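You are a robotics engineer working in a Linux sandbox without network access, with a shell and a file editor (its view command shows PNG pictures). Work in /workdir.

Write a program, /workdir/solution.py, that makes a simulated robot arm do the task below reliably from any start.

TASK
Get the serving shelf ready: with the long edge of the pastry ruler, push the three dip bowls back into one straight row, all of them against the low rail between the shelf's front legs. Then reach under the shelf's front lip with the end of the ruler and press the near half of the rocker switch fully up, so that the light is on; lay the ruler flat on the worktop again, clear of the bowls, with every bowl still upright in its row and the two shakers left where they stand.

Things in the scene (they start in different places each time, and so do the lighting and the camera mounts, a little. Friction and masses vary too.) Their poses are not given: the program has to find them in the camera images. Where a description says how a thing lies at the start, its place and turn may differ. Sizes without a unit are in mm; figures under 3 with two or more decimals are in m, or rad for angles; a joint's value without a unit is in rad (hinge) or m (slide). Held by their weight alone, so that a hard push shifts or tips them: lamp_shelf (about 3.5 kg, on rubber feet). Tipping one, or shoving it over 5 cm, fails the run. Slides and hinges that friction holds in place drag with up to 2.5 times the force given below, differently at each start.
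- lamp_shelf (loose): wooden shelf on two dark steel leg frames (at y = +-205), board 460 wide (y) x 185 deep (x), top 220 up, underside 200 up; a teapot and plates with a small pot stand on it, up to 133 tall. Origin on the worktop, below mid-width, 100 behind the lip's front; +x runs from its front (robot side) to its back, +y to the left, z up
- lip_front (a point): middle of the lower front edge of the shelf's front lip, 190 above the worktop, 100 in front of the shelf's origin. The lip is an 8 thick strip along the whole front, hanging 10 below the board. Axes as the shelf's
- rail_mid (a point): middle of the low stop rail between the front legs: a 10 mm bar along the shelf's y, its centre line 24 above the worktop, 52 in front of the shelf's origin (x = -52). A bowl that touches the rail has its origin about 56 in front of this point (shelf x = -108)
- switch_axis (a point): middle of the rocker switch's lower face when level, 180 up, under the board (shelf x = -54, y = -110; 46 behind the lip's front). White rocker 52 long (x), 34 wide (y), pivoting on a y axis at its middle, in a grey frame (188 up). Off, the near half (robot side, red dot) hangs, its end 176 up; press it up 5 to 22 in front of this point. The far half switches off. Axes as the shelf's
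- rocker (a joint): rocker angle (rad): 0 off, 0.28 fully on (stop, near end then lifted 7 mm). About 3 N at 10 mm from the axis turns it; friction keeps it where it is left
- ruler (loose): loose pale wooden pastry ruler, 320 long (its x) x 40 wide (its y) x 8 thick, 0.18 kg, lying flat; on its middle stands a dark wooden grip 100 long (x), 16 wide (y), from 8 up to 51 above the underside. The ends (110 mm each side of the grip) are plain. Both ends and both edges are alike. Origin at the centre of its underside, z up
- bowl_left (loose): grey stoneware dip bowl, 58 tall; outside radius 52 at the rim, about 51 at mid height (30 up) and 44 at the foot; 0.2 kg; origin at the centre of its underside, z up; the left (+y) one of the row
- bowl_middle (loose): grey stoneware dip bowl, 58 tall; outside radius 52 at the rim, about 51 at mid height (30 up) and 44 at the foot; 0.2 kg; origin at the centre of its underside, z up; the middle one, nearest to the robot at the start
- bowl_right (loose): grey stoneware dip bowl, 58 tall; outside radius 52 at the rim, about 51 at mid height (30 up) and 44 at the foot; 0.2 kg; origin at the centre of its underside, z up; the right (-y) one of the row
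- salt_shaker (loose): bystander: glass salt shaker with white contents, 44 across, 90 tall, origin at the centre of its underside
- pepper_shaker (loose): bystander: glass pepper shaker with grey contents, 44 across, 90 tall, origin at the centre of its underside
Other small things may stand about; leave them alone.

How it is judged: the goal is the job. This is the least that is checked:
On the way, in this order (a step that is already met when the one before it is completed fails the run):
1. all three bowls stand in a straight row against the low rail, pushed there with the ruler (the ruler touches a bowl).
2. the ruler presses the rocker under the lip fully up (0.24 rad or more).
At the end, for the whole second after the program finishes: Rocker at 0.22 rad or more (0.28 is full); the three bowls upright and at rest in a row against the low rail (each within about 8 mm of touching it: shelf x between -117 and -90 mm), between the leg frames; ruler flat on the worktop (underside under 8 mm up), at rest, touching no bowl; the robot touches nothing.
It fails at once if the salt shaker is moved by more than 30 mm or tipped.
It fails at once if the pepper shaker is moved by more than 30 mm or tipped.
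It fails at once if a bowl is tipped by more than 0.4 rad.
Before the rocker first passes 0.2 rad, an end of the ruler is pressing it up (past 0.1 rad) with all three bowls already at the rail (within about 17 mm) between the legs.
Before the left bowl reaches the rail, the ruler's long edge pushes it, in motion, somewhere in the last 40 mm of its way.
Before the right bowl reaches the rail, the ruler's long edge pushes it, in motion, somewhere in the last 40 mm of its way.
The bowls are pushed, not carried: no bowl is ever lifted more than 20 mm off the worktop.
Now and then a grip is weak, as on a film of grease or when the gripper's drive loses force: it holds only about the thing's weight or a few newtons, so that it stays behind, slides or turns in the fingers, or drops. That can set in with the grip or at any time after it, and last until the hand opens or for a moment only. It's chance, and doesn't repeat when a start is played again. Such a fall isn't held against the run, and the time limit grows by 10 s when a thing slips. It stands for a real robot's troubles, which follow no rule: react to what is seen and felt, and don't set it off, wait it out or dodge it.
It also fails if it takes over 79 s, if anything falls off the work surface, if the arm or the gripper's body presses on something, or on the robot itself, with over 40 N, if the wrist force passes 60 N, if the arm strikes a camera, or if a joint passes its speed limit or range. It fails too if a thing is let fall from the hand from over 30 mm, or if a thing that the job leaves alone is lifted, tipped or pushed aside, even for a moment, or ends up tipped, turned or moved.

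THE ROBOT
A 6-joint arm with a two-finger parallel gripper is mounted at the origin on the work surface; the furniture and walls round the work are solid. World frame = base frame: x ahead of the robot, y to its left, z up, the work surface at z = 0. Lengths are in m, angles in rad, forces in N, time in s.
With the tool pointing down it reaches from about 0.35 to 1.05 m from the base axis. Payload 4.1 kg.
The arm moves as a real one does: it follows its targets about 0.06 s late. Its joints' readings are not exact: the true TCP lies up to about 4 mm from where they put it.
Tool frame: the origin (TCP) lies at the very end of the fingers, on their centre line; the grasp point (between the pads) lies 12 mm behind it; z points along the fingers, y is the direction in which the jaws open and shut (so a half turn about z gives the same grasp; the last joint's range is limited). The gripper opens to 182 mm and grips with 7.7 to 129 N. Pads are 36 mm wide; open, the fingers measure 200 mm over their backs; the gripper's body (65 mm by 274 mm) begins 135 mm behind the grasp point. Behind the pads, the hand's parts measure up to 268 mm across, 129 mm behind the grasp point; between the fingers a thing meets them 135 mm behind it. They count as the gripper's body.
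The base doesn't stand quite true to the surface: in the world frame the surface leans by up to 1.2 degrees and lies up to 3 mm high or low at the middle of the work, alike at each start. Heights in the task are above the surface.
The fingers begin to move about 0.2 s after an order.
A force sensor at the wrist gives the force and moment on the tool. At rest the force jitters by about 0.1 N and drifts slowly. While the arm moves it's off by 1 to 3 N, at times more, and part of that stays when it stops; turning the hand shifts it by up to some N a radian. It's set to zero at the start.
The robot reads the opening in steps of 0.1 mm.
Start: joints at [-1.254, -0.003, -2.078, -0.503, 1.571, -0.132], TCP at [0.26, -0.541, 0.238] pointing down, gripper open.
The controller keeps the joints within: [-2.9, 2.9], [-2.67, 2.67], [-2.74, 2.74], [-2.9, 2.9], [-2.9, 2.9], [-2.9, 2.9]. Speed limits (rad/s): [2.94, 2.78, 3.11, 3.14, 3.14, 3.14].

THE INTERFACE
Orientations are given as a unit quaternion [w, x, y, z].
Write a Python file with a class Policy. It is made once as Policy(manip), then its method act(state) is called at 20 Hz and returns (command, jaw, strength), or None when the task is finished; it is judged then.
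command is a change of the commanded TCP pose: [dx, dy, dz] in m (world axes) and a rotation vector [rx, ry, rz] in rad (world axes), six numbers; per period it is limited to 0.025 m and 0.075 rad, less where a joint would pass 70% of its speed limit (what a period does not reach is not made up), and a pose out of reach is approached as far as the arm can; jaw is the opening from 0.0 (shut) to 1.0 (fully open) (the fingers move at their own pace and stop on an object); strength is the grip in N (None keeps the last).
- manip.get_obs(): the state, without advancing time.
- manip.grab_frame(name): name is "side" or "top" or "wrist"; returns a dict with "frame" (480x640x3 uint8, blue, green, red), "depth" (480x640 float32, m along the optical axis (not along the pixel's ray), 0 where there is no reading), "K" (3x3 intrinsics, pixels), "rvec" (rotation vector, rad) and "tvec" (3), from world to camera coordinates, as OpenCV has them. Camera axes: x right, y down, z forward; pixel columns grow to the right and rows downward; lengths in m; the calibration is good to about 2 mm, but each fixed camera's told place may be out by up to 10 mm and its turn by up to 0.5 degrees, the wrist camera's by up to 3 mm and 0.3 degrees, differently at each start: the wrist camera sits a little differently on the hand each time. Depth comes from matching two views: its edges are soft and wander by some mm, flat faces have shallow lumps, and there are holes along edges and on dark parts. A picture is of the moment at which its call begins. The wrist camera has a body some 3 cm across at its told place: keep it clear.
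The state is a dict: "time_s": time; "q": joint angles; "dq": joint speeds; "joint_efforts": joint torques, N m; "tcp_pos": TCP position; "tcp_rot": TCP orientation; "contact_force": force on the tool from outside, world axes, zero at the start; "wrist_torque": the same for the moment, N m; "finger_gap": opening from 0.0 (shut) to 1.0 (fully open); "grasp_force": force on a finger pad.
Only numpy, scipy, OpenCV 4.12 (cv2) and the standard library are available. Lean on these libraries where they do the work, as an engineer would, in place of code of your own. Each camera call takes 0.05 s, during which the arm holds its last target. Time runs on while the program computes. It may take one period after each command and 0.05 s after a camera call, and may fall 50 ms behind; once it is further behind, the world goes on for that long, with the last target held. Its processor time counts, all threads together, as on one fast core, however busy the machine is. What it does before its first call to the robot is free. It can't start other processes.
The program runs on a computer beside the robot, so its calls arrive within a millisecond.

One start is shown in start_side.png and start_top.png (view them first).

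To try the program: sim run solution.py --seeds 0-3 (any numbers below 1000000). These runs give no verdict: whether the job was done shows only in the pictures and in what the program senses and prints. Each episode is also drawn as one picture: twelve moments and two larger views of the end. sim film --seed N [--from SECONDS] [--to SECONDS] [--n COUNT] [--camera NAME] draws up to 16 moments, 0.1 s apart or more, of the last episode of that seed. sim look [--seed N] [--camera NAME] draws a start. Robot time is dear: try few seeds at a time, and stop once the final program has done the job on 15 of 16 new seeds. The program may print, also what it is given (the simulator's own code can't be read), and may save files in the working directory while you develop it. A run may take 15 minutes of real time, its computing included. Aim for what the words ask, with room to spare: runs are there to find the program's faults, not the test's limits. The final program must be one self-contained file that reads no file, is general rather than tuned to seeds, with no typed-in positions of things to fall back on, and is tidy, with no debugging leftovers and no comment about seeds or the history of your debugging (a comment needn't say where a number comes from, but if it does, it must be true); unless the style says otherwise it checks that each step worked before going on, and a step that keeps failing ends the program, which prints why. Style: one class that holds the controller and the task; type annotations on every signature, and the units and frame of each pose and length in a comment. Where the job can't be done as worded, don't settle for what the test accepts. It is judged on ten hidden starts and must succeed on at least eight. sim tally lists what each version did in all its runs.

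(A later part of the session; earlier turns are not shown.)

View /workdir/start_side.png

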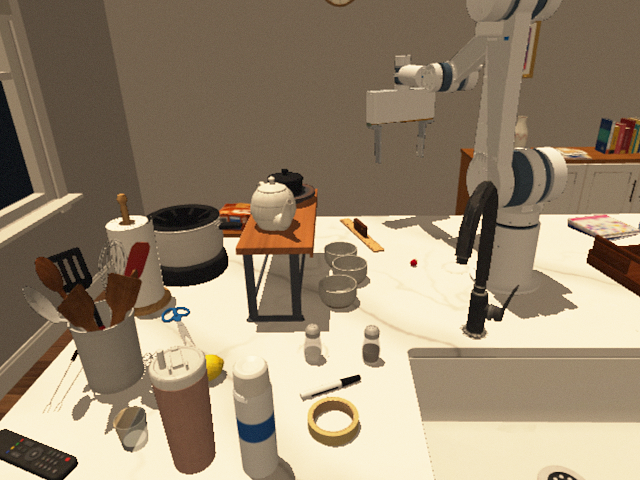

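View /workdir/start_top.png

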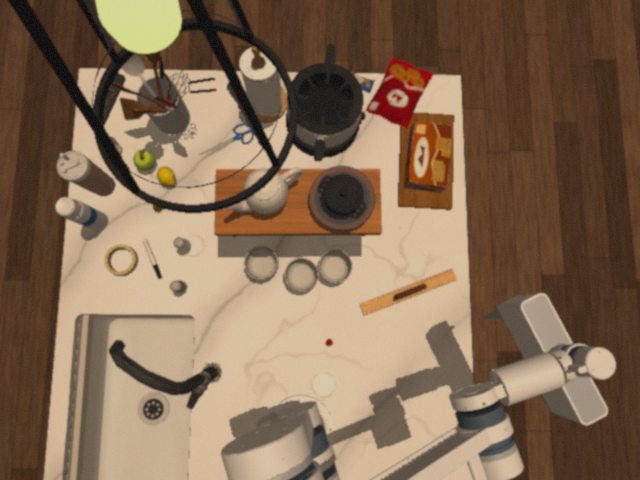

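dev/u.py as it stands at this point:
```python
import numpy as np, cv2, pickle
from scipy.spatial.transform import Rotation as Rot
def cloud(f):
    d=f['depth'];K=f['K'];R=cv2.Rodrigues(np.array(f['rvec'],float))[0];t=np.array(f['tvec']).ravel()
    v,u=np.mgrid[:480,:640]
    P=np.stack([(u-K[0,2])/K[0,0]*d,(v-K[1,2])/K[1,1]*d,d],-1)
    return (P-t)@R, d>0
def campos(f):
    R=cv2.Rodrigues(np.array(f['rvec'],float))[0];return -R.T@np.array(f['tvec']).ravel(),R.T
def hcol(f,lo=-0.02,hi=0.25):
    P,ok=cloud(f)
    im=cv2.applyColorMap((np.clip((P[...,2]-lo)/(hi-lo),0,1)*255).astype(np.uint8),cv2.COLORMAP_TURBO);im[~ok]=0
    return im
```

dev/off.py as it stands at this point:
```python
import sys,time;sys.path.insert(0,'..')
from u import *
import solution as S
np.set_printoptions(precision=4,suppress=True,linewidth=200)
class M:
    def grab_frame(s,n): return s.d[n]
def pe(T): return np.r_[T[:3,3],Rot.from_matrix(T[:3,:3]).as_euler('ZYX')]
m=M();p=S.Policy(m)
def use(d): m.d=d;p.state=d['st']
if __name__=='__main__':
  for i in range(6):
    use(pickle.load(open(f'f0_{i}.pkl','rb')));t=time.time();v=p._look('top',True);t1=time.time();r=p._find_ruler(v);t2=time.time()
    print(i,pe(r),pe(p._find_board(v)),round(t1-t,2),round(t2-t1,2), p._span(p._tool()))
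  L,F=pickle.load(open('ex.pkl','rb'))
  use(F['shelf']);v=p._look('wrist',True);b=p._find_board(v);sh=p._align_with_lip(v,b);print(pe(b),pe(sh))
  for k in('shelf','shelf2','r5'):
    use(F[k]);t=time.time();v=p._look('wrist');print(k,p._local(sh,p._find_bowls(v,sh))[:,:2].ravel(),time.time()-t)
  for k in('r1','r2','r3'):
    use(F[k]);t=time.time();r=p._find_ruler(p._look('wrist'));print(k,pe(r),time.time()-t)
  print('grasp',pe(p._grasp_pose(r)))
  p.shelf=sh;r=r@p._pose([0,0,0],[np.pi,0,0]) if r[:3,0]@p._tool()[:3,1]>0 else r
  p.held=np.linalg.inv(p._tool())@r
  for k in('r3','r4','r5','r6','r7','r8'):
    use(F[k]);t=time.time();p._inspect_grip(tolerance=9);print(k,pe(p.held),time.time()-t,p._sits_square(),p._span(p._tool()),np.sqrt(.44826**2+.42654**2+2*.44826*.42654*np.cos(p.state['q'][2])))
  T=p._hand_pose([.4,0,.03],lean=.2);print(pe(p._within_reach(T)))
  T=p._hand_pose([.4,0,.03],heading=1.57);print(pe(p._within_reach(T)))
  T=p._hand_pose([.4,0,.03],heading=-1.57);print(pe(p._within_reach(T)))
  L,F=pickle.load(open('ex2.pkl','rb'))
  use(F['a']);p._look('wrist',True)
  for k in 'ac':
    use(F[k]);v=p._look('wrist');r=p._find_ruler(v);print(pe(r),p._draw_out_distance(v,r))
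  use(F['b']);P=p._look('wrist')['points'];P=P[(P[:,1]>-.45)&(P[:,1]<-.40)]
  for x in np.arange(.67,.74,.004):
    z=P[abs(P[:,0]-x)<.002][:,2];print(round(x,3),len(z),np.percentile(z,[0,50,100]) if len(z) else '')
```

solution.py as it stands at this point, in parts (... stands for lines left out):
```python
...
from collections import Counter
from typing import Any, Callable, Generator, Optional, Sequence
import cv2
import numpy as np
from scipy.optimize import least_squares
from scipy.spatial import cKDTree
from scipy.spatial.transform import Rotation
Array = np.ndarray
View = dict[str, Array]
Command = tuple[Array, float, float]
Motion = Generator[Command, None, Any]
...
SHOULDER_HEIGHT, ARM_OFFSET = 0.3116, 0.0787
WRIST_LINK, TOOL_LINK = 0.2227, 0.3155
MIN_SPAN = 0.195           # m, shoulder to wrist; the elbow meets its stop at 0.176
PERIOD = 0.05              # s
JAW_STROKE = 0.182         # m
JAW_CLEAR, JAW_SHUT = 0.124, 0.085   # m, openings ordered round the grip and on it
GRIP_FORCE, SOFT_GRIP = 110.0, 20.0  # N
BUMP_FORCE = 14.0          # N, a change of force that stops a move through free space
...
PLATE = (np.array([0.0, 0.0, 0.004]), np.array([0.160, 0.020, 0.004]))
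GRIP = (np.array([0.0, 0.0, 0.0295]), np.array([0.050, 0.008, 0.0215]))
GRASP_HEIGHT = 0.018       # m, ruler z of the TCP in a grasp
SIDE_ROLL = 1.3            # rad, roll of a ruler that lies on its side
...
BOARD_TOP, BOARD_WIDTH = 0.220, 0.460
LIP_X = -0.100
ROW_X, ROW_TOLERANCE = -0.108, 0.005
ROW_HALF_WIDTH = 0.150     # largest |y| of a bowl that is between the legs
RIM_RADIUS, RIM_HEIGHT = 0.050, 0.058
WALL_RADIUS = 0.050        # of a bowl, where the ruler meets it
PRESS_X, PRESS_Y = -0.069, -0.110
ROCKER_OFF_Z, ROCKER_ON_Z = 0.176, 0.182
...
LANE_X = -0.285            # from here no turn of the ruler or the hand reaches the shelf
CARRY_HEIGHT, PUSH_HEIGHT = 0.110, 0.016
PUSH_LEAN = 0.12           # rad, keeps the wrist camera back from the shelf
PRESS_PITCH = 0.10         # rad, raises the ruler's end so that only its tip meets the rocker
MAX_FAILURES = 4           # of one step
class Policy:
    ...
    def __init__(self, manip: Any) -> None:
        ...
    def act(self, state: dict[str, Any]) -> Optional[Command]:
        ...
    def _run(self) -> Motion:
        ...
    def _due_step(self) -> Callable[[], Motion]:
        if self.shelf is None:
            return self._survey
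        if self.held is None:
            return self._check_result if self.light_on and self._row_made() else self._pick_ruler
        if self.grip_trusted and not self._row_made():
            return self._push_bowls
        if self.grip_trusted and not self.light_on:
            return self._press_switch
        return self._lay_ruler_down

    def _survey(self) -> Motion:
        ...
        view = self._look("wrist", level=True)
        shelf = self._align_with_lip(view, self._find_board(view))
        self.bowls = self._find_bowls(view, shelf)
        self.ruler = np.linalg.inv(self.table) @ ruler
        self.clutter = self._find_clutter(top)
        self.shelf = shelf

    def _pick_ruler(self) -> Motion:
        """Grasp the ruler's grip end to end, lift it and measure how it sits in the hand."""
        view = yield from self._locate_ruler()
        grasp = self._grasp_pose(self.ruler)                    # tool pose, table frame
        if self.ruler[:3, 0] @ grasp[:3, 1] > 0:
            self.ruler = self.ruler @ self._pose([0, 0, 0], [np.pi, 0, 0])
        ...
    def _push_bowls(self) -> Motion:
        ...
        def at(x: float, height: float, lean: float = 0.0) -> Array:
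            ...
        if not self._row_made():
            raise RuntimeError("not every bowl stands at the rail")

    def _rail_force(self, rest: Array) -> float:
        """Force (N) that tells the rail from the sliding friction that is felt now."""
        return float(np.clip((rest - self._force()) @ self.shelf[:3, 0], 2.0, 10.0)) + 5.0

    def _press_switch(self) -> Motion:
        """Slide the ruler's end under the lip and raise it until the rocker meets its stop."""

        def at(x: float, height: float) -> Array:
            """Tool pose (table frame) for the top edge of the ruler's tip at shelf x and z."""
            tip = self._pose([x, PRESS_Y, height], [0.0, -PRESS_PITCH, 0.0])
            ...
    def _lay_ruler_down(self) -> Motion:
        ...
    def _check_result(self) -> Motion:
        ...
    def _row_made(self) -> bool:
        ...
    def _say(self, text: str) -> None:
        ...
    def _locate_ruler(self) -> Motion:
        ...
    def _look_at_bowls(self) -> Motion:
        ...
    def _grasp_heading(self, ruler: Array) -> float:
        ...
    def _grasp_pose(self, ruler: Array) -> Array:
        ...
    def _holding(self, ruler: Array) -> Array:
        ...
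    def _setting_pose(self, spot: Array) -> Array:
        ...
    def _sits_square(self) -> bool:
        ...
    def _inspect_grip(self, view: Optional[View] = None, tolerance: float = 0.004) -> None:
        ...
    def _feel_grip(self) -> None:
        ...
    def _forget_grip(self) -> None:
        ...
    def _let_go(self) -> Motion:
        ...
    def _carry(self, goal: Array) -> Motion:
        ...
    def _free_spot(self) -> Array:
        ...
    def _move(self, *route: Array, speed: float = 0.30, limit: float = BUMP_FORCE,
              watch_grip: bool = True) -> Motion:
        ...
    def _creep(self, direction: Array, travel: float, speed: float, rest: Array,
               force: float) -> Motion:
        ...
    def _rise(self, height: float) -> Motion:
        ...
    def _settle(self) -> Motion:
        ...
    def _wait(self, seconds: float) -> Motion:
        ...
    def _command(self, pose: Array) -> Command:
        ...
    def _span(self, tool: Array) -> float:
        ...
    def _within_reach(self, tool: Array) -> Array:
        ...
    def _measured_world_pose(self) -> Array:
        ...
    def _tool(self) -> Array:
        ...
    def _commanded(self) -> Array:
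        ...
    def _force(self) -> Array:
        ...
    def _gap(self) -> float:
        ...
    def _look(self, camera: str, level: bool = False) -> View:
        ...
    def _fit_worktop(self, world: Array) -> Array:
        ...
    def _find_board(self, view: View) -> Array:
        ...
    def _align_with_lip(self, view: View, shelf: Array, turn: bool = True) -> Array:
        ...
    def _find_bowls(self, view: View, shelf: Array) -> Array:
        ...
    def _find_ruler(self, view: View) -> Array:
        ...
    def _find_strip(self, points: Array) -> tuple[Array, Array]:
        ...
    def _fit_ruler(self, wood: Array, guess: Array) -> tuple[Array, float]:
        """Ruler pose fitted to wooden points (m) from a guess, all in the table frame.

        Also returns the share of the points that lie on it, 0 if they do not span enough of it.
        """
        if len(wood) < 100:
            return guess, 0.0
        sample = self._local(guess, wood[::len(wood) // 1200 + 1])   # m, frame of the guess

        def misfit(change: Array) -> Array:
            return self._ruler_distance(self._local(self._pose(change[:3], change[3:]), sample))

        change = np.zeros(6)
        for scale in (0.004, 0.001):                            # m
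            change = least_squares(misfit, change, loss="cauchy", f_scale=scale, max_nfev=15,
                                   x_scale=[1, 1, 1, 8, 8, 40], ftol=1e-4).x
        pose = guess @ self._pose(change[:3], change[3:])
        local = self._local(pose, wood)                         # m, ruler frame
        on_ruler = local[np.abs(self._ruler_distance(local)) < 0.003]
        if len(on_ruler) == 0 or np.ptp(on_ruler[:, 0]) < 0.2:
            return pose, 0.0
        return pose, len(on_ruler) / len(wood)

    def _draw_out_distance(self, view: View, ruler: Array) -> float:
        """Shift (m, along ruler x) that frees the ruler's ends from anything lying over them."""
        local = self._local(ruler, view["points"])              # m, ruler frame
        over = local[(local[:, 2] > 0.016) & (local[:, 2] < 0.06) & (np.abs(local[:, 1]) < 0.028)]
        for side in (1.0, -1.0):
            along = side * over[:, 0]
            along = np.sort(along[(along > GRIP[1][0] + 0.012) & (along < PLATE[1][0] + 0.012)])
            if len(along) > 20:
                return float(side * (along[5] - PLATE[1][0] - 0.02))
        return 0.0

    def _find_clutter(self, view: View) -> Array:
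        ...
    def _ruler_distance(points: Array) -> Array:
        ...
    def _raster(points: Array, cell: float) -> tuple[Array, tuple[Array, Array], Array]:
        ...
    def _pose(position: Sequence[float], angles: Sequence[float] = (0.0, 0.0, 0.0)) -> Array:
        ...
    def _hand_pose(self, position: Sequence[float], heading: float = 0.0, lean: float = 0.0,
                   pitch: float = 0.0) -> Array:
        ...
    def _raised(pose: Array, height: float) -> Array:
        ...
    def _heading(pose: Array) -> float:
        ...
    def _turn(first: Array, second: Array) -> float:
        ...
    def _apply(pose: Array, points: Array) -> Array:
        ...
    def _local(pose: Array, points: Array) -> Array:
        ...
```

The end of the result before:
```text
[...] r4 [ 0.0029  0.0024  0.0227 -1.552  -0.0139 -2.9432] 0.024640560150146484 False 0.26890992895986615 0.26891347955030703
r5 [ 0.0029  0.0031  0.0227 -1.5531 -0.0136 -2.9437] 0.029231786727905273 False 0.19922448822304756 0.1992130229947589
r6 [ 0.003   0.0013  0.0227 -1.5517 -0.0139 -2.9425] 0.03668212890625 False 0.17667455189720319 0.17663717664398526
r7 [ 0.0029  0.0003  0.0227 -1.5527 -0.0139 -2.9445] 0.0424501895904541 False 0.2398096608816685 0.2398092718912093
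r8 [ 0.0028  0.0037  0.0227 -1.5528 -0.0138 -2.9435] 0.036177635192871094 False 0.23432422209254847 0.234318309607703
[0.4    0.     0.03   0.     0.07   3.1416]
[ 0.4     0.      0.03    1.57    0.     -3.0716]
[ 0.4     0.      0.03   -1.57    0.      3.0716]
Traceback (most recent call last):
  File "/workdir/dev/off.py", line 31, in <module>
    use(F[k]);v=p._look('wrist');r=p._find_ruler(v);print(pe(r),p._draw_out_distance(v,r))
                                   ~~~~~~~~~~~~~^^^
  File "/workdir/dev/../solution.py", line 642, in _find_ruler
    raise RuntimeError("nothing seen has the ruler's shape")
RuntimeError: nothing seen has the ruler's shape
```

```bash
cd /workdir; python3 - <<'E'
s=open('solution.py').read()
s=s.replace('''            return pose, 0.0
        return pose, len(on_ruler) / len(wood)
''','''            return pose, 0.0
        # Soft depth edges leave the fit some play along the ruler: centre it on the grip.
        grip = on_ruler[on_ruler[:, 2] > 0.02, 0]
        if len(grip) > 20 and np.ptp(grip) > 0.09:
            pose = pose @ self._pose([np.percentile(grip, [2, 98]).mean(), 0.0, 0.0])
        return pose, len(on_ruler) / len(wood)
''')
open('solution.py','w').write(s)
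E
cd dev; sed -i "s/for k in 'ac'/for k in 'c'/" off.py; python3 off.py | tail -42
```

```text
0 [ 0.3617 -0.2782 -0.0005  2.3467 -0.      0.0063] [0.7186 0.097  0.     0.0254 0.     0.    ] 0.06 0.12 0.4438565895510111
1 [ 0.5998 -0.392  -0.0014  0.4545  0.0112  0.0316] [ 0.7215  0.0431  0.     -0.1154  0.      0.    ] 0.05 0.11 0.44387745172851395
2 [ 0.5262 -0.3309 -0.0014  1.5982 -0.0043  0.0222] [0.739  0.022  0.     0.1086 0.     0.    ] 0.04 0.12 0.44386083011669586
3 [ 0.5973 -0.3639 -0.0015  2.2871 -0.0056  0.0001] [ 0.7307  0.0552  0.     -0.0995  0.      0.    ] 0.04 0.21 0.44386849506601456
4 [ 0.5327 -0.36   -0.0006  2.969  -0.0155  0.0114] [ 0.685   0.1472  0.     -0.0567  0.      0.    ] 0.05 0.12 0.44386203195736057
5 [ 0.5547 -0.4063 -0.0011  2.8811 -0.0007 -0.033 ] [ 0.7602  0.0039  0.     -0.1254  0.      0.    ] 0.04 0.12 0.44386512795773686
[0.7204 0.1098 0.     0.0118 0.     0.    ] [0.723  0.1109 0.     0.0233 0.     0.    ]
shelf [-0.1714  0.1179 -0.2005 -0.0072 -0.1607 -0.1178] 0.016588926315307617
shelf2 [-0.1998 -0.0079 -0.171   0.1166 -0.1597 -0.1183] 0.019429445266723633
r5 [-0.1717  0.1162 -0.1603 -0.119  -0.2003 -0.0088] 0.015772104263305664
r1 [ 0.3643 -0.2675  0.002   2.3506  0.0039  0.0025] 0.07387733459472656
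r2 [ 0.3649 -0.2679  0.0015  2.3494  0.0036  0.0002] 0.0751793384552002
r3 [ 0.3657 -0.269   0.0013  2.3512  0.0039  0.0023] 0.07346534729003906
grasp [ 0.3657 -0.2689  0.0193  0.7804  0.0023  3.1377]
r3 [ 0.003   0.001   0.0227 -1.552  -0.0138 -2.946 ] 0.029677391052246094 False 0.22226454096255588 0.22223498823409302
r4 [ 0.0029  0.001   0.0227 -1.552  -0.0139 -2.9432] 0.029329299926757812 False 0.26890992895986615 0.26891347955030703
r5 [ 0.003   0.0008  0.0227 -1.555  -0.0134 -2.9436] 0.02893352508544922 False 0.19922448822304756 0.1992130229947589
r6 [ 0.0029  0.0007  0.0227 -1.5519 -0.0139 -2.9423] 0.03256106376647949 False 0.17667455189720319 0.17663717664398526
r7 [ 0.0029  0.0008  0.0227 -1.5535 -0.0138 -2.9447] 0.025074243545532227 False 0.2398096608816685 0.2398092718912093
r8 [ 0.0028  0.0008  0.0227 -1.5528 -0.0138 -2.9435] 0.03476428985595703 False 0.23432422209254847 0.234318309607703
[0.4    0.     0.03   0.     0.07   3.1416]
[ 0.4     0.      0.03    1.57    0.     -3.0716]
[ 0.4     0.      0.03   -1.57    0.      3.0716]
[ 0.5986 -0.3891  0.0003  0.4448 -0.0038 -0.0083] -0.0833738247164036
0.67 68 [-0.002  -0.0007  0.0006]
0.674 60 [-0.0014 -0.0006  0.0001]
0.678 62 [-0.0018 -0.0008 -0.0001]
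0.682 89 [-0.0017 -0.0008 -0.    ]
0.686 60 [-0.0018 -0.0009 -0.0003]
0.69 190 [-0.0014  0.0085  0.0179]
0.694 89 [0.016  0.017  0.0179]
0.698 61 [0.0166 0.0172 0.0182]
0.702 60 [0.0166 0.0172 0.0181]
0.706 62 [0.0164 0.0171 0.0179]
0.71 76 [0.0165 0.0172 0.0177]
0.714 72 [0.0163 0.0172 0.0182]
0.718 60 [0.0165 0.0171 0.0181]
0.722 60 [0.0161 0.0172 0.0179]
0.726 60 [0.0165 0.0172 0.0179]
0.73 60 [0.0164 0.0172 0.018 ]
0.734 60 [0.0164 0.0171 0.0177]
0.738 61 [0.0162 0.0172 0.0719]
```

```bash
cd /workdir; sed -i 's/over = local\[(local\[:, 2\] > 0.016)/over = local[(local[:, 2] > 0.013)/' solution.py
cat > dev/tail.py <<'E'

import pickle as _pk, uuid as _uu, os as _os
np.set_printoptions(precision=4,suppress=True,linewidth=200)
_Base=Policy
def _pe(T): return np.r_[T[:3,3],Rotation.from_matrix(T[:3,:3]).as_euler('ZYX')]
class _Tap:
    def __init__(s,m,p): s.m=m;s.p=p
    def grab_frame(s,n):
        f=s.m.grab_frame(n);s.p.frames.append(dict(name=n,f=f,st=s.p.state,step=s.p.cur,table=s.p.table,shelf=s.p.shelf,held=s.p.held));return f
class Policy(_Base):
    def __init__(s,m):
        s.frames=[];s.log=[];s.cur='';s.creeps=[];s.inj=None
        super().__init__(_Tap(m,s))
    def act(s,st):
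        try: r=super().act(st)
        except Exception:
            import traceback;traceback.print_exc();r=None
        s.log.append((st,s.cur,s.target.copy()))
        if r is not None: r=s.fault(r)
        if r is None or (st['time_s']>78 and not hasattr(s,'dumped')):
            s.dumped=1
            n='/workdir/dev/log/'+_uu.uuid4().hex[:5]+'.pkl';_pk.dump((s.log,s.frames),open(n,'wb'));print(n,'min q3',round(min(l[0]['q'][2] for l in s.log),3),'max q6',round(max(abs(l[0]['q'][5]) for l in s.log),2))
            if s.shelf is not None: print('bowls',s._local(s.shelf,s.bowls)[:,:2].ravel(),'ruler',_pe(np.linalg.inv(s.shelf)@s.ruler))
        return r
    def fault(s,r): return r
    def _due_step(s):
        f=super()._due_step();s.cur=f.__name__
        x=''
        if s.cur=='_pick_ruler': x=('shelf',_pe(s.shelf)[[0,1,3]],'bowls',s._local(s.shelf,s.bowls)[:,:2].ravel().round(3),'ruler',_pe(s.ruler)[[0,1,3]])
        elif s.cur=='_press_switch': x=s._local(s.shelf,s.bowls)[:,:2].ravel()
        elif s.held is not None: x=_pe(s.held)
        print(round(s.state['time_s'],1),s.cur,x);return f
    def _creep(s,d,*a,**k):
        g=super()._creep(d,*a,**k);F=[];f0=s._force();p0=s._tool()[:3,3]
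        while True:
            try: c=next(g)
            except StopIteration as e:
                F.append((f0-s._force())@d)
                print('   creep',e.value,'mm',round(1000*(s._tool()[:3,3]-p0)@d,1),' '.join('%.1f'%x for x in F[(len(F)-1)%2::2]));return e.value
            F.append((f0-s._force())@d);yield c
    def _align_with_lip(s,v,sh,turn=True):
        r=super()._align_with_lip(v,sh,turn)
        if not turn: print('   lip shift',_pe(np.linalg.inv(sh)@r)[0].round(4))
        return r
    def _draw_out_distance(s,v,r):
        d=super()._draw_out_distance(v,r)
        if d: print('   draw out',round(d,3))
        return d
E
mkdir -p dev/log; cat > dev/go.sh <<'E'
cd /workdir; cat solution.py dev/tail.py $2 > dev/t.py; sim run dev/t.py --seeds $1
E
bash dev/go.sh 0-1
```

```text
seed 0: ran (62.03 s, 0.13 s of it while the program computed)
  peaks (forces smoothed over 0.04 s; joint_speed as a share of its limit): {'wrist_N': 8.55, 'joint_speed': 0.39}
  printed:
    0.0 _survey 
    3.0 _pick_ruler ('shelf', array([ 0.7191,  0.0502, -0.1097]), 'bowls', array([-0.147,  0.128, -0.145, -0.131, -0.205,  0.008]), 'ruler', array([ 0.6023, -0.3926,  0.4153]))
       draw out -0.085
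    10.6 _push_bowls [ 0.0007  0.0021  0.0217 -1.5681  0.0005 -3.1379]
       creep True mm 7.8 0.0 0.1 0.5 0.4 0.9 0.4 0.7 0.9 -0.8 -0.2 -0.3 0.0 0.5 0.5 1.2 2.0 2.9 4.4 5.7 6.8
    20.7 _press_switch [-0.1092  0.0062 -0.1092  0.126  -0.109  -0.1299]
       lip shift -0.0002
       creep False mm 14.8 0.0 -0.0 -0.1 -0.1 0.5 0.5 -0.4 0.2 -0.0 0.3 0.1 -0.2 -0.1 -0.3 -0.3 0.0 0.1 0.2 -0.1 0.1 0.2 0.1 0.2 0.2 0.2 0.1 0.3 0.3 -0.1 -0.0 0.4 0.0 0.3 0.1 0.1 0.2 0.0 0.0 0.1 0.3 0.1 -0.0 0.1 0.1 -0.0 0.2 0.3 0.2 0.1 0.2 0.5 0.1 0.2 0.1
     31.8 s  press switch failed: the rocker's stop was not felt
    31.8 _press_switch [-0.1089  0.0062 -0.1089  0.126  -0.1088 -0.1299]
       lip shift 0.0
       creep False mm 14.7 0.0 -0.2 -0.4 -0.3 -0.5 -0.0 -0.0 0.1 -0.0 -0.2 -0.2 -0.1 -0.2 -0.1 -0.4 -0.1 -0.2 -0.5 -0.4 -0.1 -0.3 -0.1 -0.0 -0.3 -0.1 -0.3 0.1 0.1 -0.0 -0.4 -0.3 -0.4 -0.2 -0.1 -0.3 -0.3 -0.3 -0.1 -0.2 -0.3 0.0 -0.4 -0.4 0.0 -0.1 -0.2 0.1 0.1 -0.1 0.0 -0.3 -0.3 -0.0 -0.3
     41.4 s  press switch failed: the rocker's stop was not felt
    41.4 _press_switch [-0.109   0.0062 -0.109   0.126  -0.1088 -0.1299]
       lip shift -0.0001
       creep False mm 14.6 0.0 -0.1 -0.0 0.1 0.3 0.5 -0.3 -0.3 -0.1 -0.0 0.1 -0.2 -0.1 -0.0 0.0 -0.1 0.0 0.1 -0.1 -0.0 0.0 -0.0 -0.0 -0.1 0.0 0.2 -0.2 0.1 0.0 -0.0 -0.1 -0.2 -0.1 -0.2 -0.2 -0.2 -0.3 -0.3 0.1 0.3 0.1 0.2 -0.0 0.1 -0.0 -0.2 -0.3 0.1 0.1 -0.0 -0.0 -0.2 -0.0 -0.3
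     51.1 s  press switch failed: the rocker's stop was not felt
    51.1 _press_switch [-0.1089  0.0062 -0.1089  0.126  -0.1088 -0.1299]
       lip shift 0.0001
       creep False mm 14.7 0.0 0.1 0.2 0.1 -0.1 0.1 -0.4 0.3 -0.1 0.1 0.0 0.2 0.1 0.4 0.2 0.4 0.3 0.1 0.3 0.3 0.2 0.5 0.4 0.3 -0.1 0.4 0.7 0.5 0.2 0.3 0.3 -0.1 -0.1 0.4 -0.1 0.0 -0.2 0.1 0.2 -0.0 0.3 0.0 0.0 0.3 0.2 0.3 0.3 -0.1 0.1 0.2 0.2 0.1 0.3 0.6
     60.7 s  press switch failed: the rocker's stop was not felt
     60.7 s  giving up: press switch failed 4 times
    /workdir/dev/log/6a4fd.pkl min q3 -2.672 max q6 1.44
    bowls [-0.109   0.0062 -0.109   0.126  -0.1089 -0.1299] ruler [-0.0717 -0.4497  0.0032  0.5564 -0.0032 -0.0073]
seed 1: ran (35.59 s, 0.14 s of it while the program computed)
  peaks (forces smoothed over 0.04 s; joint_speed as a share of its limit): {'wrist_N': 15.88, 'joint_speed': 0.4}
  printed:
    0.0 _survey 
    2.8 _pick_ruler ('shelf', array([0.7497, 0.0161, 0.1123]), 'bowls', array([-0.164, -0.114, -0.204, -0.009, -0.165,  0.119]), 'ruler', array([ 0.5281, -0.3286,  1.5761]))
    8.0 _push_bowls [ 0.0002 -0.0014  0.0177 -1.5711 -0.001  -3.1406]
       creep True mm 5.3 0.0 0.5 1.2 0.5 0.3 0.9 1.0 0.5 -0.0 1.0 1.4 3.1 4.5 6.5
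    16.6 _press_switch [-0.1094  0.1179 -0.1093 -0.1159 -0.1098 -0.0125]
       lip shift 0.0017
       creep True mm 12.0 -0.2 -0.4 0.1 0.2 0.1 0.4 -0.2 -0.1 0.1 -0.1 -0.3 -0.1 0.0 -0.1 -0.0 0.0 -0.2 -0.1 -0.5 -0.4 -0.4 -0.2 -0.1 -0.2 0.1 -0.1 0.7 1.9 2.5 2.7 3.2 3.5 4.4 4.8 4.9 4.7 4.9 5.2 5.2 5.5 5.3 5.2 5.1 7.3 8.7 10.4
    27.0 _lay_ruler_down [ 0.0003 -0.0014  0.0176 -1.5695 -0.001  -3.1413]
       creep True mm 6.4 0.0 0.2 0.5 0.2 0.8 0.2 0.4 -0.3 0.3 0.1 3.5
    31.7 _check_result 
     34.2 s  done: bowls in a row, light on, ruler laid down
    /workdir/dev/log/bd079.pkl min q3 -2.616 max q6 1.07
    bowls [-0.1111 -0.1154 -0.1116  0.1184 -0.1112 -0.0125] ruler [-0.284  -0.1199  0.0006  1.5717  0.0006  0.0007]
seed 0 drawn, picture: /workdir/pics/film_11_0.png
seed 1 drawn, picture: /workdir/pics/film_11_1.png
2 run
```

View /workdir/pics/film_11_1.png

```bash
cd /workdir/dev; cat > sh.py <<'E'
from u import *
import sys
ims=[]
for n in sys.argv[1:]:
    L,F=pickle.load(open(f'log/{n}.pkl','rb'))
    for f in F[:12]:
        im=f['f']['frame'].copy();cv2.putText(im,f"{f['st']['time_s']:.1f} {f['step']}",(5,470),0,.8,(0,255,255),2);ims.append(cv2.resize(im,(480,360),interpolation=cv2.INTER_AREA))
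    while len(ims)%4: ims.append(ims[0]*0)
cv2.imwrite('a.png',np.vstack([np.hstack(ims[i:i+4]) for i in range(0,len(ims),4)]))
E
python3 sh.py 6a4fd bd079
```

View /workdir/dev/a.png

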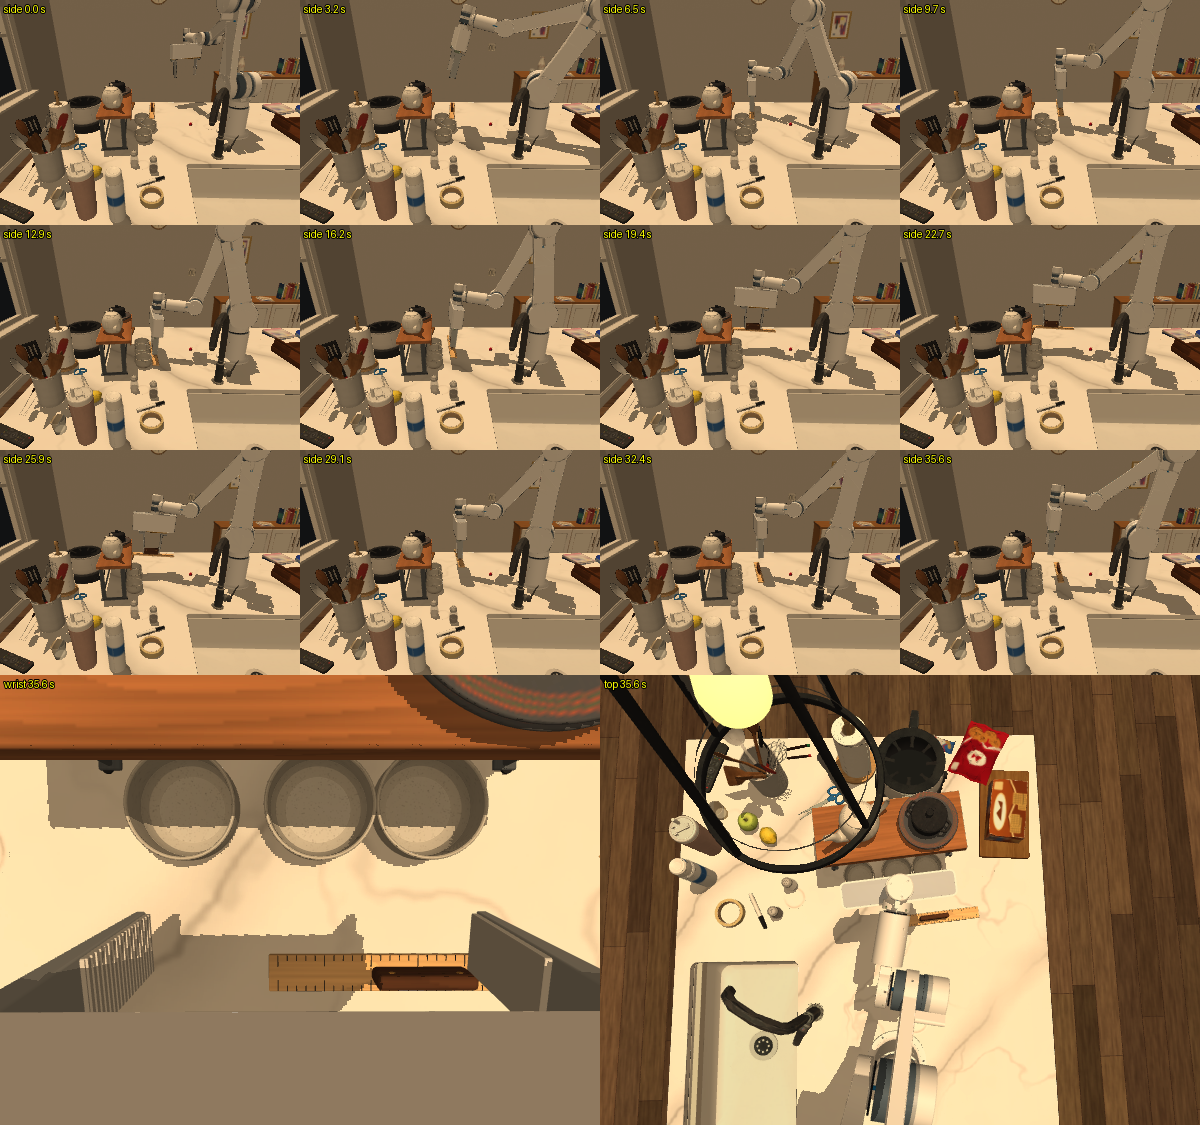

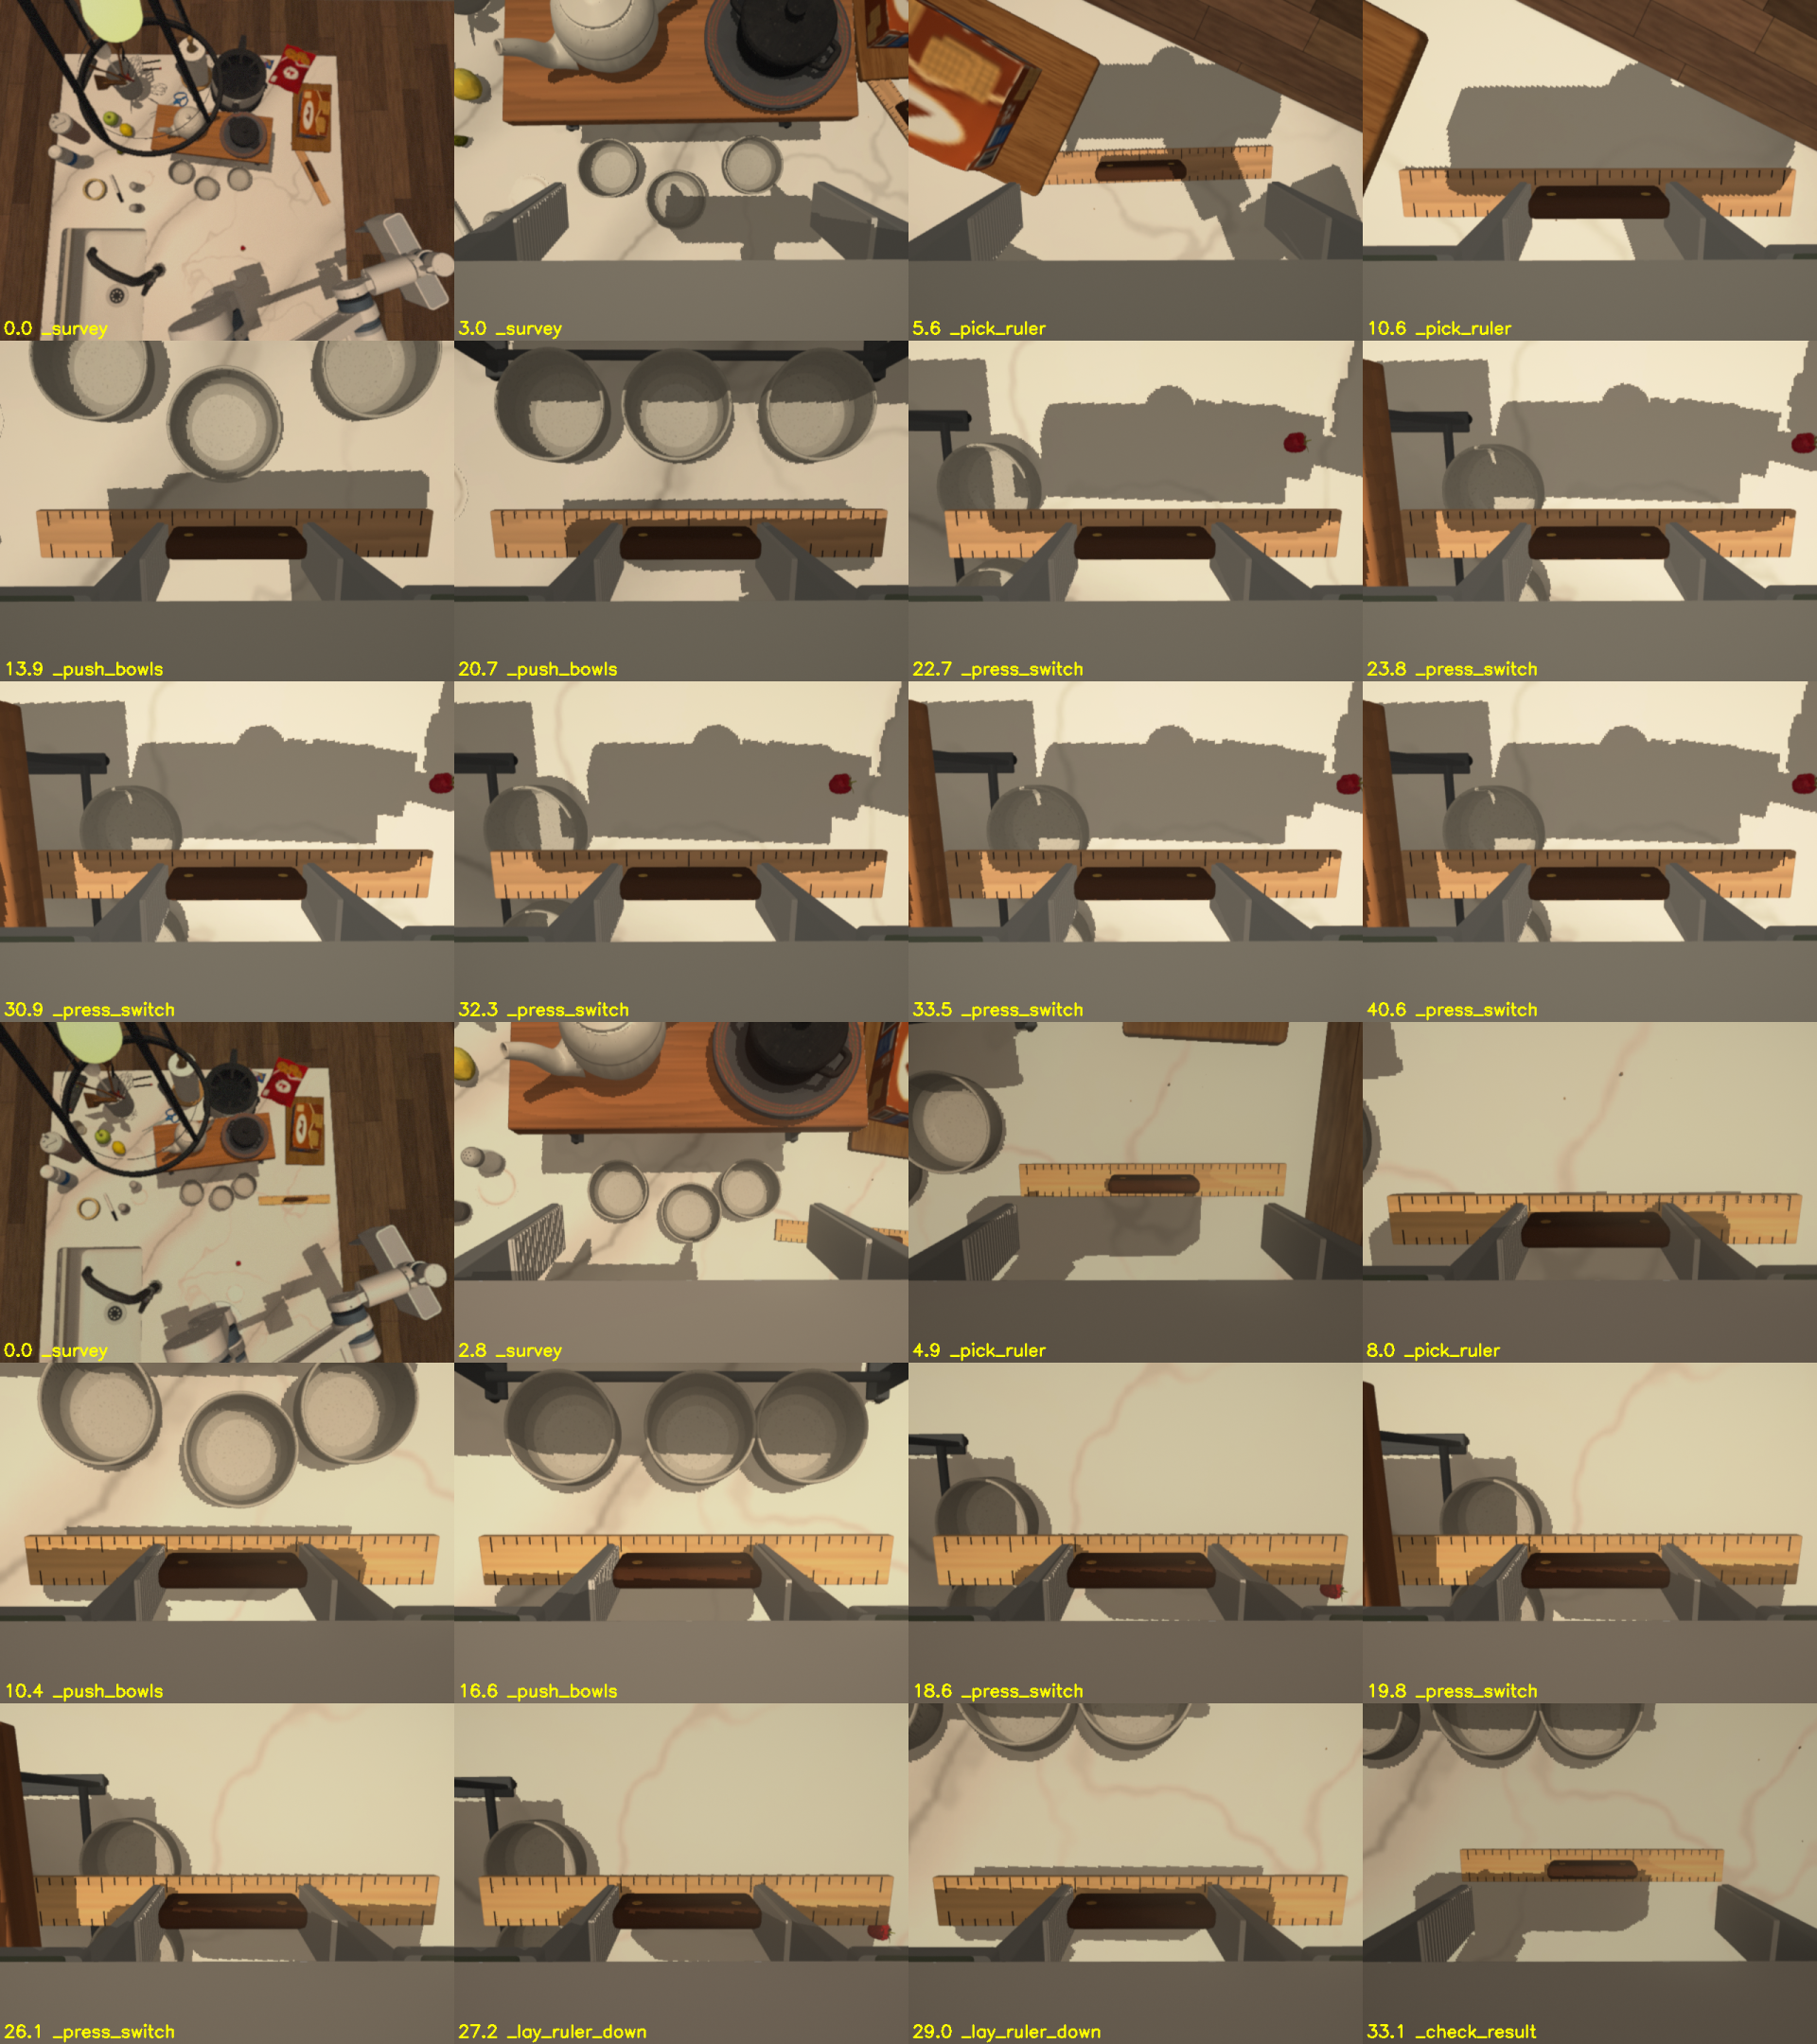

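```bash
cd /workdir/dev; cat > o3.py <<'E'
from off import *
for n in sys.argv[1:]:
    L,F=pickle.load(open(f'log/{n}.pkl','rb'))
    for f in F[2:10]:
        m.d={'wrist':f['f']};p.state=f['st'];p.table=f['table'];v=p._look('wrist');sh=f['shelf']
        P=p._local(sh,v['points']);t=P[abs(P[:,2])<.012];c=np.linalg.lstsq(np.c_[t[:,:2],np.ones(len(t))],t[:,2],rcond=None)[0]
        lip=P[v['wood']&(P[:,0]>-.105)&(P[:,2]>.18)&(P[:,0]<-.095)]
        tip=p._apply(np.linalg.inv(sh)@v['tool']@f['held'],np.array([.16,0,.008])) if f['held'] is not None else None
        print(round(f['st']['time_s'],1),'tbl',np.median(t[:,2]).round(4),c,'lip',np.percentile(lip[:,2],[2,10,90]) if len(lip) else '','tip',tip,'tool',pe(np.linalg.inv(sh)@v['tool']))
    for st,cur,tg in L:
        if cur=='_press_switch' and 22<st['time_s']<31 and round(st['time_s']*20)%8==0: print(round(st['time_s'],2),st['contact_force'].round(1),st['tcp_pos'],tg[:3,3])
E
python3 o3.py 6a4fd bd079; cd ..; sim film --seed 1 --from 19 --to 35 --n 4 --camera side
```

```text
5.6 tbl 0.0034 [ 0.0054 -0.0025  0.0033] lip  tip None tool [-0.0679 -0.4509  0.1672 -1.042   0.002   3.1365]
10.6 tbl 0.0042 [ 0.0055 -0.0012  0.0041] lip  tip [-0.0086 -0.4096  0.0259] tool [-0.1451 -0.4949  0.0349 -1.0154 -0.0089 -3.1395]
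13.9 tbl 0.0005 [0.0131 0.     0.0048] lip  tip [-0.2913  0.1567  0.118 ] tool [-0.2925 -0.0013  0.1313 -0.0006 -0.0013 -3.1398]
20.7 tbl 0.0001 [0.0155 0.     0.0041] lip  tip [-0.2254  0.1575  0.1179] tool [-0.2277 -0.002   0.1315  0.0017 -0.1267  3.1399]
22.7 tbl 0.0018 [ 0.0082 -0.0018  0.004 ] lip  tip [-0.1262 -0.1078  0.1582] tool [-0.2849 -0.1081  0.1567 -1.5662 -0.0047 -3.0465]
23.8 tbl 0.0014 [ 0.0087 -0.0011  0.0036] lip [0.195  0.1986 0.2216] tip [-0.0683 -0.1103  0.1603] tool [-0.2286 -0.1095  0.158  -1.569  -0.0011 -3.0433]
30.9 tbl 0.0014 [ 0.0086 -0.0012  0.0035] lip [0.1949 0.1985 0.2216] tip [-0.069  -0.1103  0.1595] tool [-0.2277 -0.1097  0.1576 -1.5734 -0.0021 -3.0444]
32.3 tbl 0.0018 [ 0.0082 -0.0021  0.004 ] lip  tip [-0.1248 -0.1104  0.1601] tool [-0.2852 -0.1096  0.1578 -1.5698 -0.0025 -3.0433]
22.38 [ 0.4  0.2 -2.2] [ 0.421  -0.0189  0.1564] [ 0.4236 -0.0267  0.1603]
23.18 [-0.6  0.1 -2.5] [ 0.4416 -0.0323  0.162 ] [ 0.4532 -0.0308  0.1607]
23.58 [ 2.4 -0.2 -1.9] [ 0.4767 -0.0363  0.1611] [ 0.4778 -0.0335  0.1608]
23.98 [ 0.5 -0.4 -1.9] [ 0.4786 -0.0334  0.1613] [ 0.4779 -0.0335  0.1618]
24.38 [ 0.3 -0.4 -1.6] [ 0.48   -0.0337  0.1724] [ 0.4791 -0.0337  0.1719]
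24.78 [ 0.1 -0.2 -1.9] [ 0.4796 -0.0341  0.1735] [ 0.4791 -0.0337  0.1724]
25.18 [ 0.4 -0.5 -2.4] [ 0.4785 -0.0338  0.1728] [ 0.479  -0.0337  0.1736]
25.58 [ 1.  -0.3 -2.2] [ 0.4792 -0.034   0.1752] [ 0.479  -0.0337  0.1748]
25.98 [ 0.5 -0.1 -1.6] [ 0.4792 -0.034   0.1764] [ 0.479  -0.0337  0.176 ]
26.38 [ 0.3 -0.7 -2.1] [ 0.4791 -0.034   0.1776] [ 0.479  -0.0337  0.1772]
26.78 [ 0.6 -0.8 -2. ] [ 0.4791 -0.034   0.1788] [ 0.479  -0.0337  0.1784]
27.18 [ 0.7 -0.4 -2. ] [ 0.4791 -0.034   0.18  ] [ 0.479  -0.0337  0.1796]
27.58 [ 0.8 -0.2 -1.9] [ 0.4791 -0.034   0.1812] [ 0.479  -0.0337  0.1808]
27.98 [ 0.3 -0.4 -2.1] [ 0.4791 -0.034   0.1824] [ 0.479  -0.0337  0.182 ]
28.38 [ 0.7 -0.3 -1.9] [ 0.4791 -0.034   0.1836] [ 0.479  -0.0337  0.1832]
28.78 [ 0.6 -0.2 -1.9] [ 0.4791 -0.034   0.1848] [ 0.479  -0.0337  0.1844]
29.18 [ 0.4 -0.4 -2.1] [ 0.4791 -0.0339  0.186 ] [ 0.4789 -0.0337  0.1856]
29.58 [ 0.4 -0.1 -2.1] [ 0.4791 -0.034   0.1872] [ 0.4789 -0.0337  0.1868]
29.98 [ 1.   0.1 -2. ] [ 0.4791 -0.034   0.1884] [ 0.4789 -0.0337  0.1878]
30.38 [ 1.9  0.1 -1.4] [ 0.4838 -0.0352  0.1839] [ 0.4791 -0.0337  0.17  ]
30.78 [ 0.7  0.4 -1.3] [ 0.479  -0.034   0.1608] [ 0.4792 -0.0336  0.161 ]
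4.9 tbl 0.0013 [-0.0005  0.0006  0.0023] lip  tip None tool [-0.2577 -0.3143  0.1671 -0.1028  0.0013 -3.1352]
8.0 tbl 0.0011 [-0.0008 -0.0013  0.0006] lip  tip [-0.2368 -0.1703  0.0226] tool [-0.2537 -0.3297  0.0324 -0.1022 -0.0049  3.1397]
10.4 tbl 0.0003 [ 0.0156 -0.0006  0.0054] lip  tip [-0.2891  0.1594  0.1192] tool [-0.2899 -0.002   0.129  -0.0033 -0.0034 -3.1412]
16.6 tbl -0.0 [ 0.0176 -0.001   0.0043] lip  tip [-0.2253  0.1628  0.1184] tool [-0.2268  0.0008  0.1279  0.0005 -0.1235 -3.1405]
18.6 tbl 0.001 [0.0058 0.0022 0.0033] lip  tip [-0.1258 -0.1104  0.1606] tool [-0.2878 -0.1102  0.1541 -1.5699 -0.0013 -3.0408]
19.8 tbl 0.0007 [0.0061 0.0029 0.003 ] lip [0.1939 0.1969 0.2172] tip [-0.0682 -0.1099  0.1602] tool [-0.23   -0.1098  0.1538 -1.5716 -0.0013 -3.0412]
26.1 tbl 0.0007 [0.0061 0.0028 0.003 ] lip [0.1933 0.197  0.2193] tip [-0.0682 -0.1105  0.161 ] tool [-0.2297 -0.11    0.1543 -1.5726  0.0014 -3.0393]
27.2 tbl 0.001 [0.0056 0.0021 0.0033] lip  tip [-0.1258 -0.1121  0.1616] tool [-0.2874 -0.1113  0.155  -1.5727 -0.0047 -3.0404]
22.39 [-0.2 -0.  -2.2] [ 0.5333 -0.1189  0.1747] [ 0.5332 -0.1181  0.1743]
22.79 [-0.2  0.  -2.1] [ 0.5334 -0.1181  0.1759] [ 0.5332 -0.1181  0.1755]
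23.19 [-0.2  0.1 -2.2] [ 0.5334 -0.1181  0.1771] [ 0.5332 -0.1181  0.1767]
23.59 [-0.4 -0.3 -4.9] [ 0.5331 -0.118   0.1778] [ 0.5332 -0.1181  0.1779]
23.99 [-1.   0.2 -7.1] [ 0.533  -0.1179  0.179 ] [ 0.5332 -0.1181  0.1791]
24.39 [-2.3 -0.1 -7.4] [ 0.5332 -0.118   0.1805] [ 0.5332 -0.1181  0.1803]
24.79 [-2.2 -0.  -7.5] [ 0.5333 -0.1181  0.1818] [ 0.5332 -0.1181  0.1815]
25.19 [  1.6  -1.  -12.6] [ 0.533  -0.1179  0.1825] [ 0.5332 -0.1181  0.1824]
25.59 [-3.4 -1.  -7.1] [ 0.538  -0.1198  0.1799] [ 0.5333 -0.1181  0.1661]
25.99 [-0.3 -0.2 -2. ] [ 0.5341 -0.1182  0.1586] [ 0.5334 -0.1181  0.1579]
26.39 [ 0.5  0.  -3. ] [ 0.5312 -0.1177  0.1567] [ 0.522  -0.1194  0.1578]
26.79 [-1.3 -0.  -2. ] [ 0.4905 -0.1243  0.1594] [ 0.4809 -0.1241  0.1575]
picture: /workdir/pics/part_0_1.png
```

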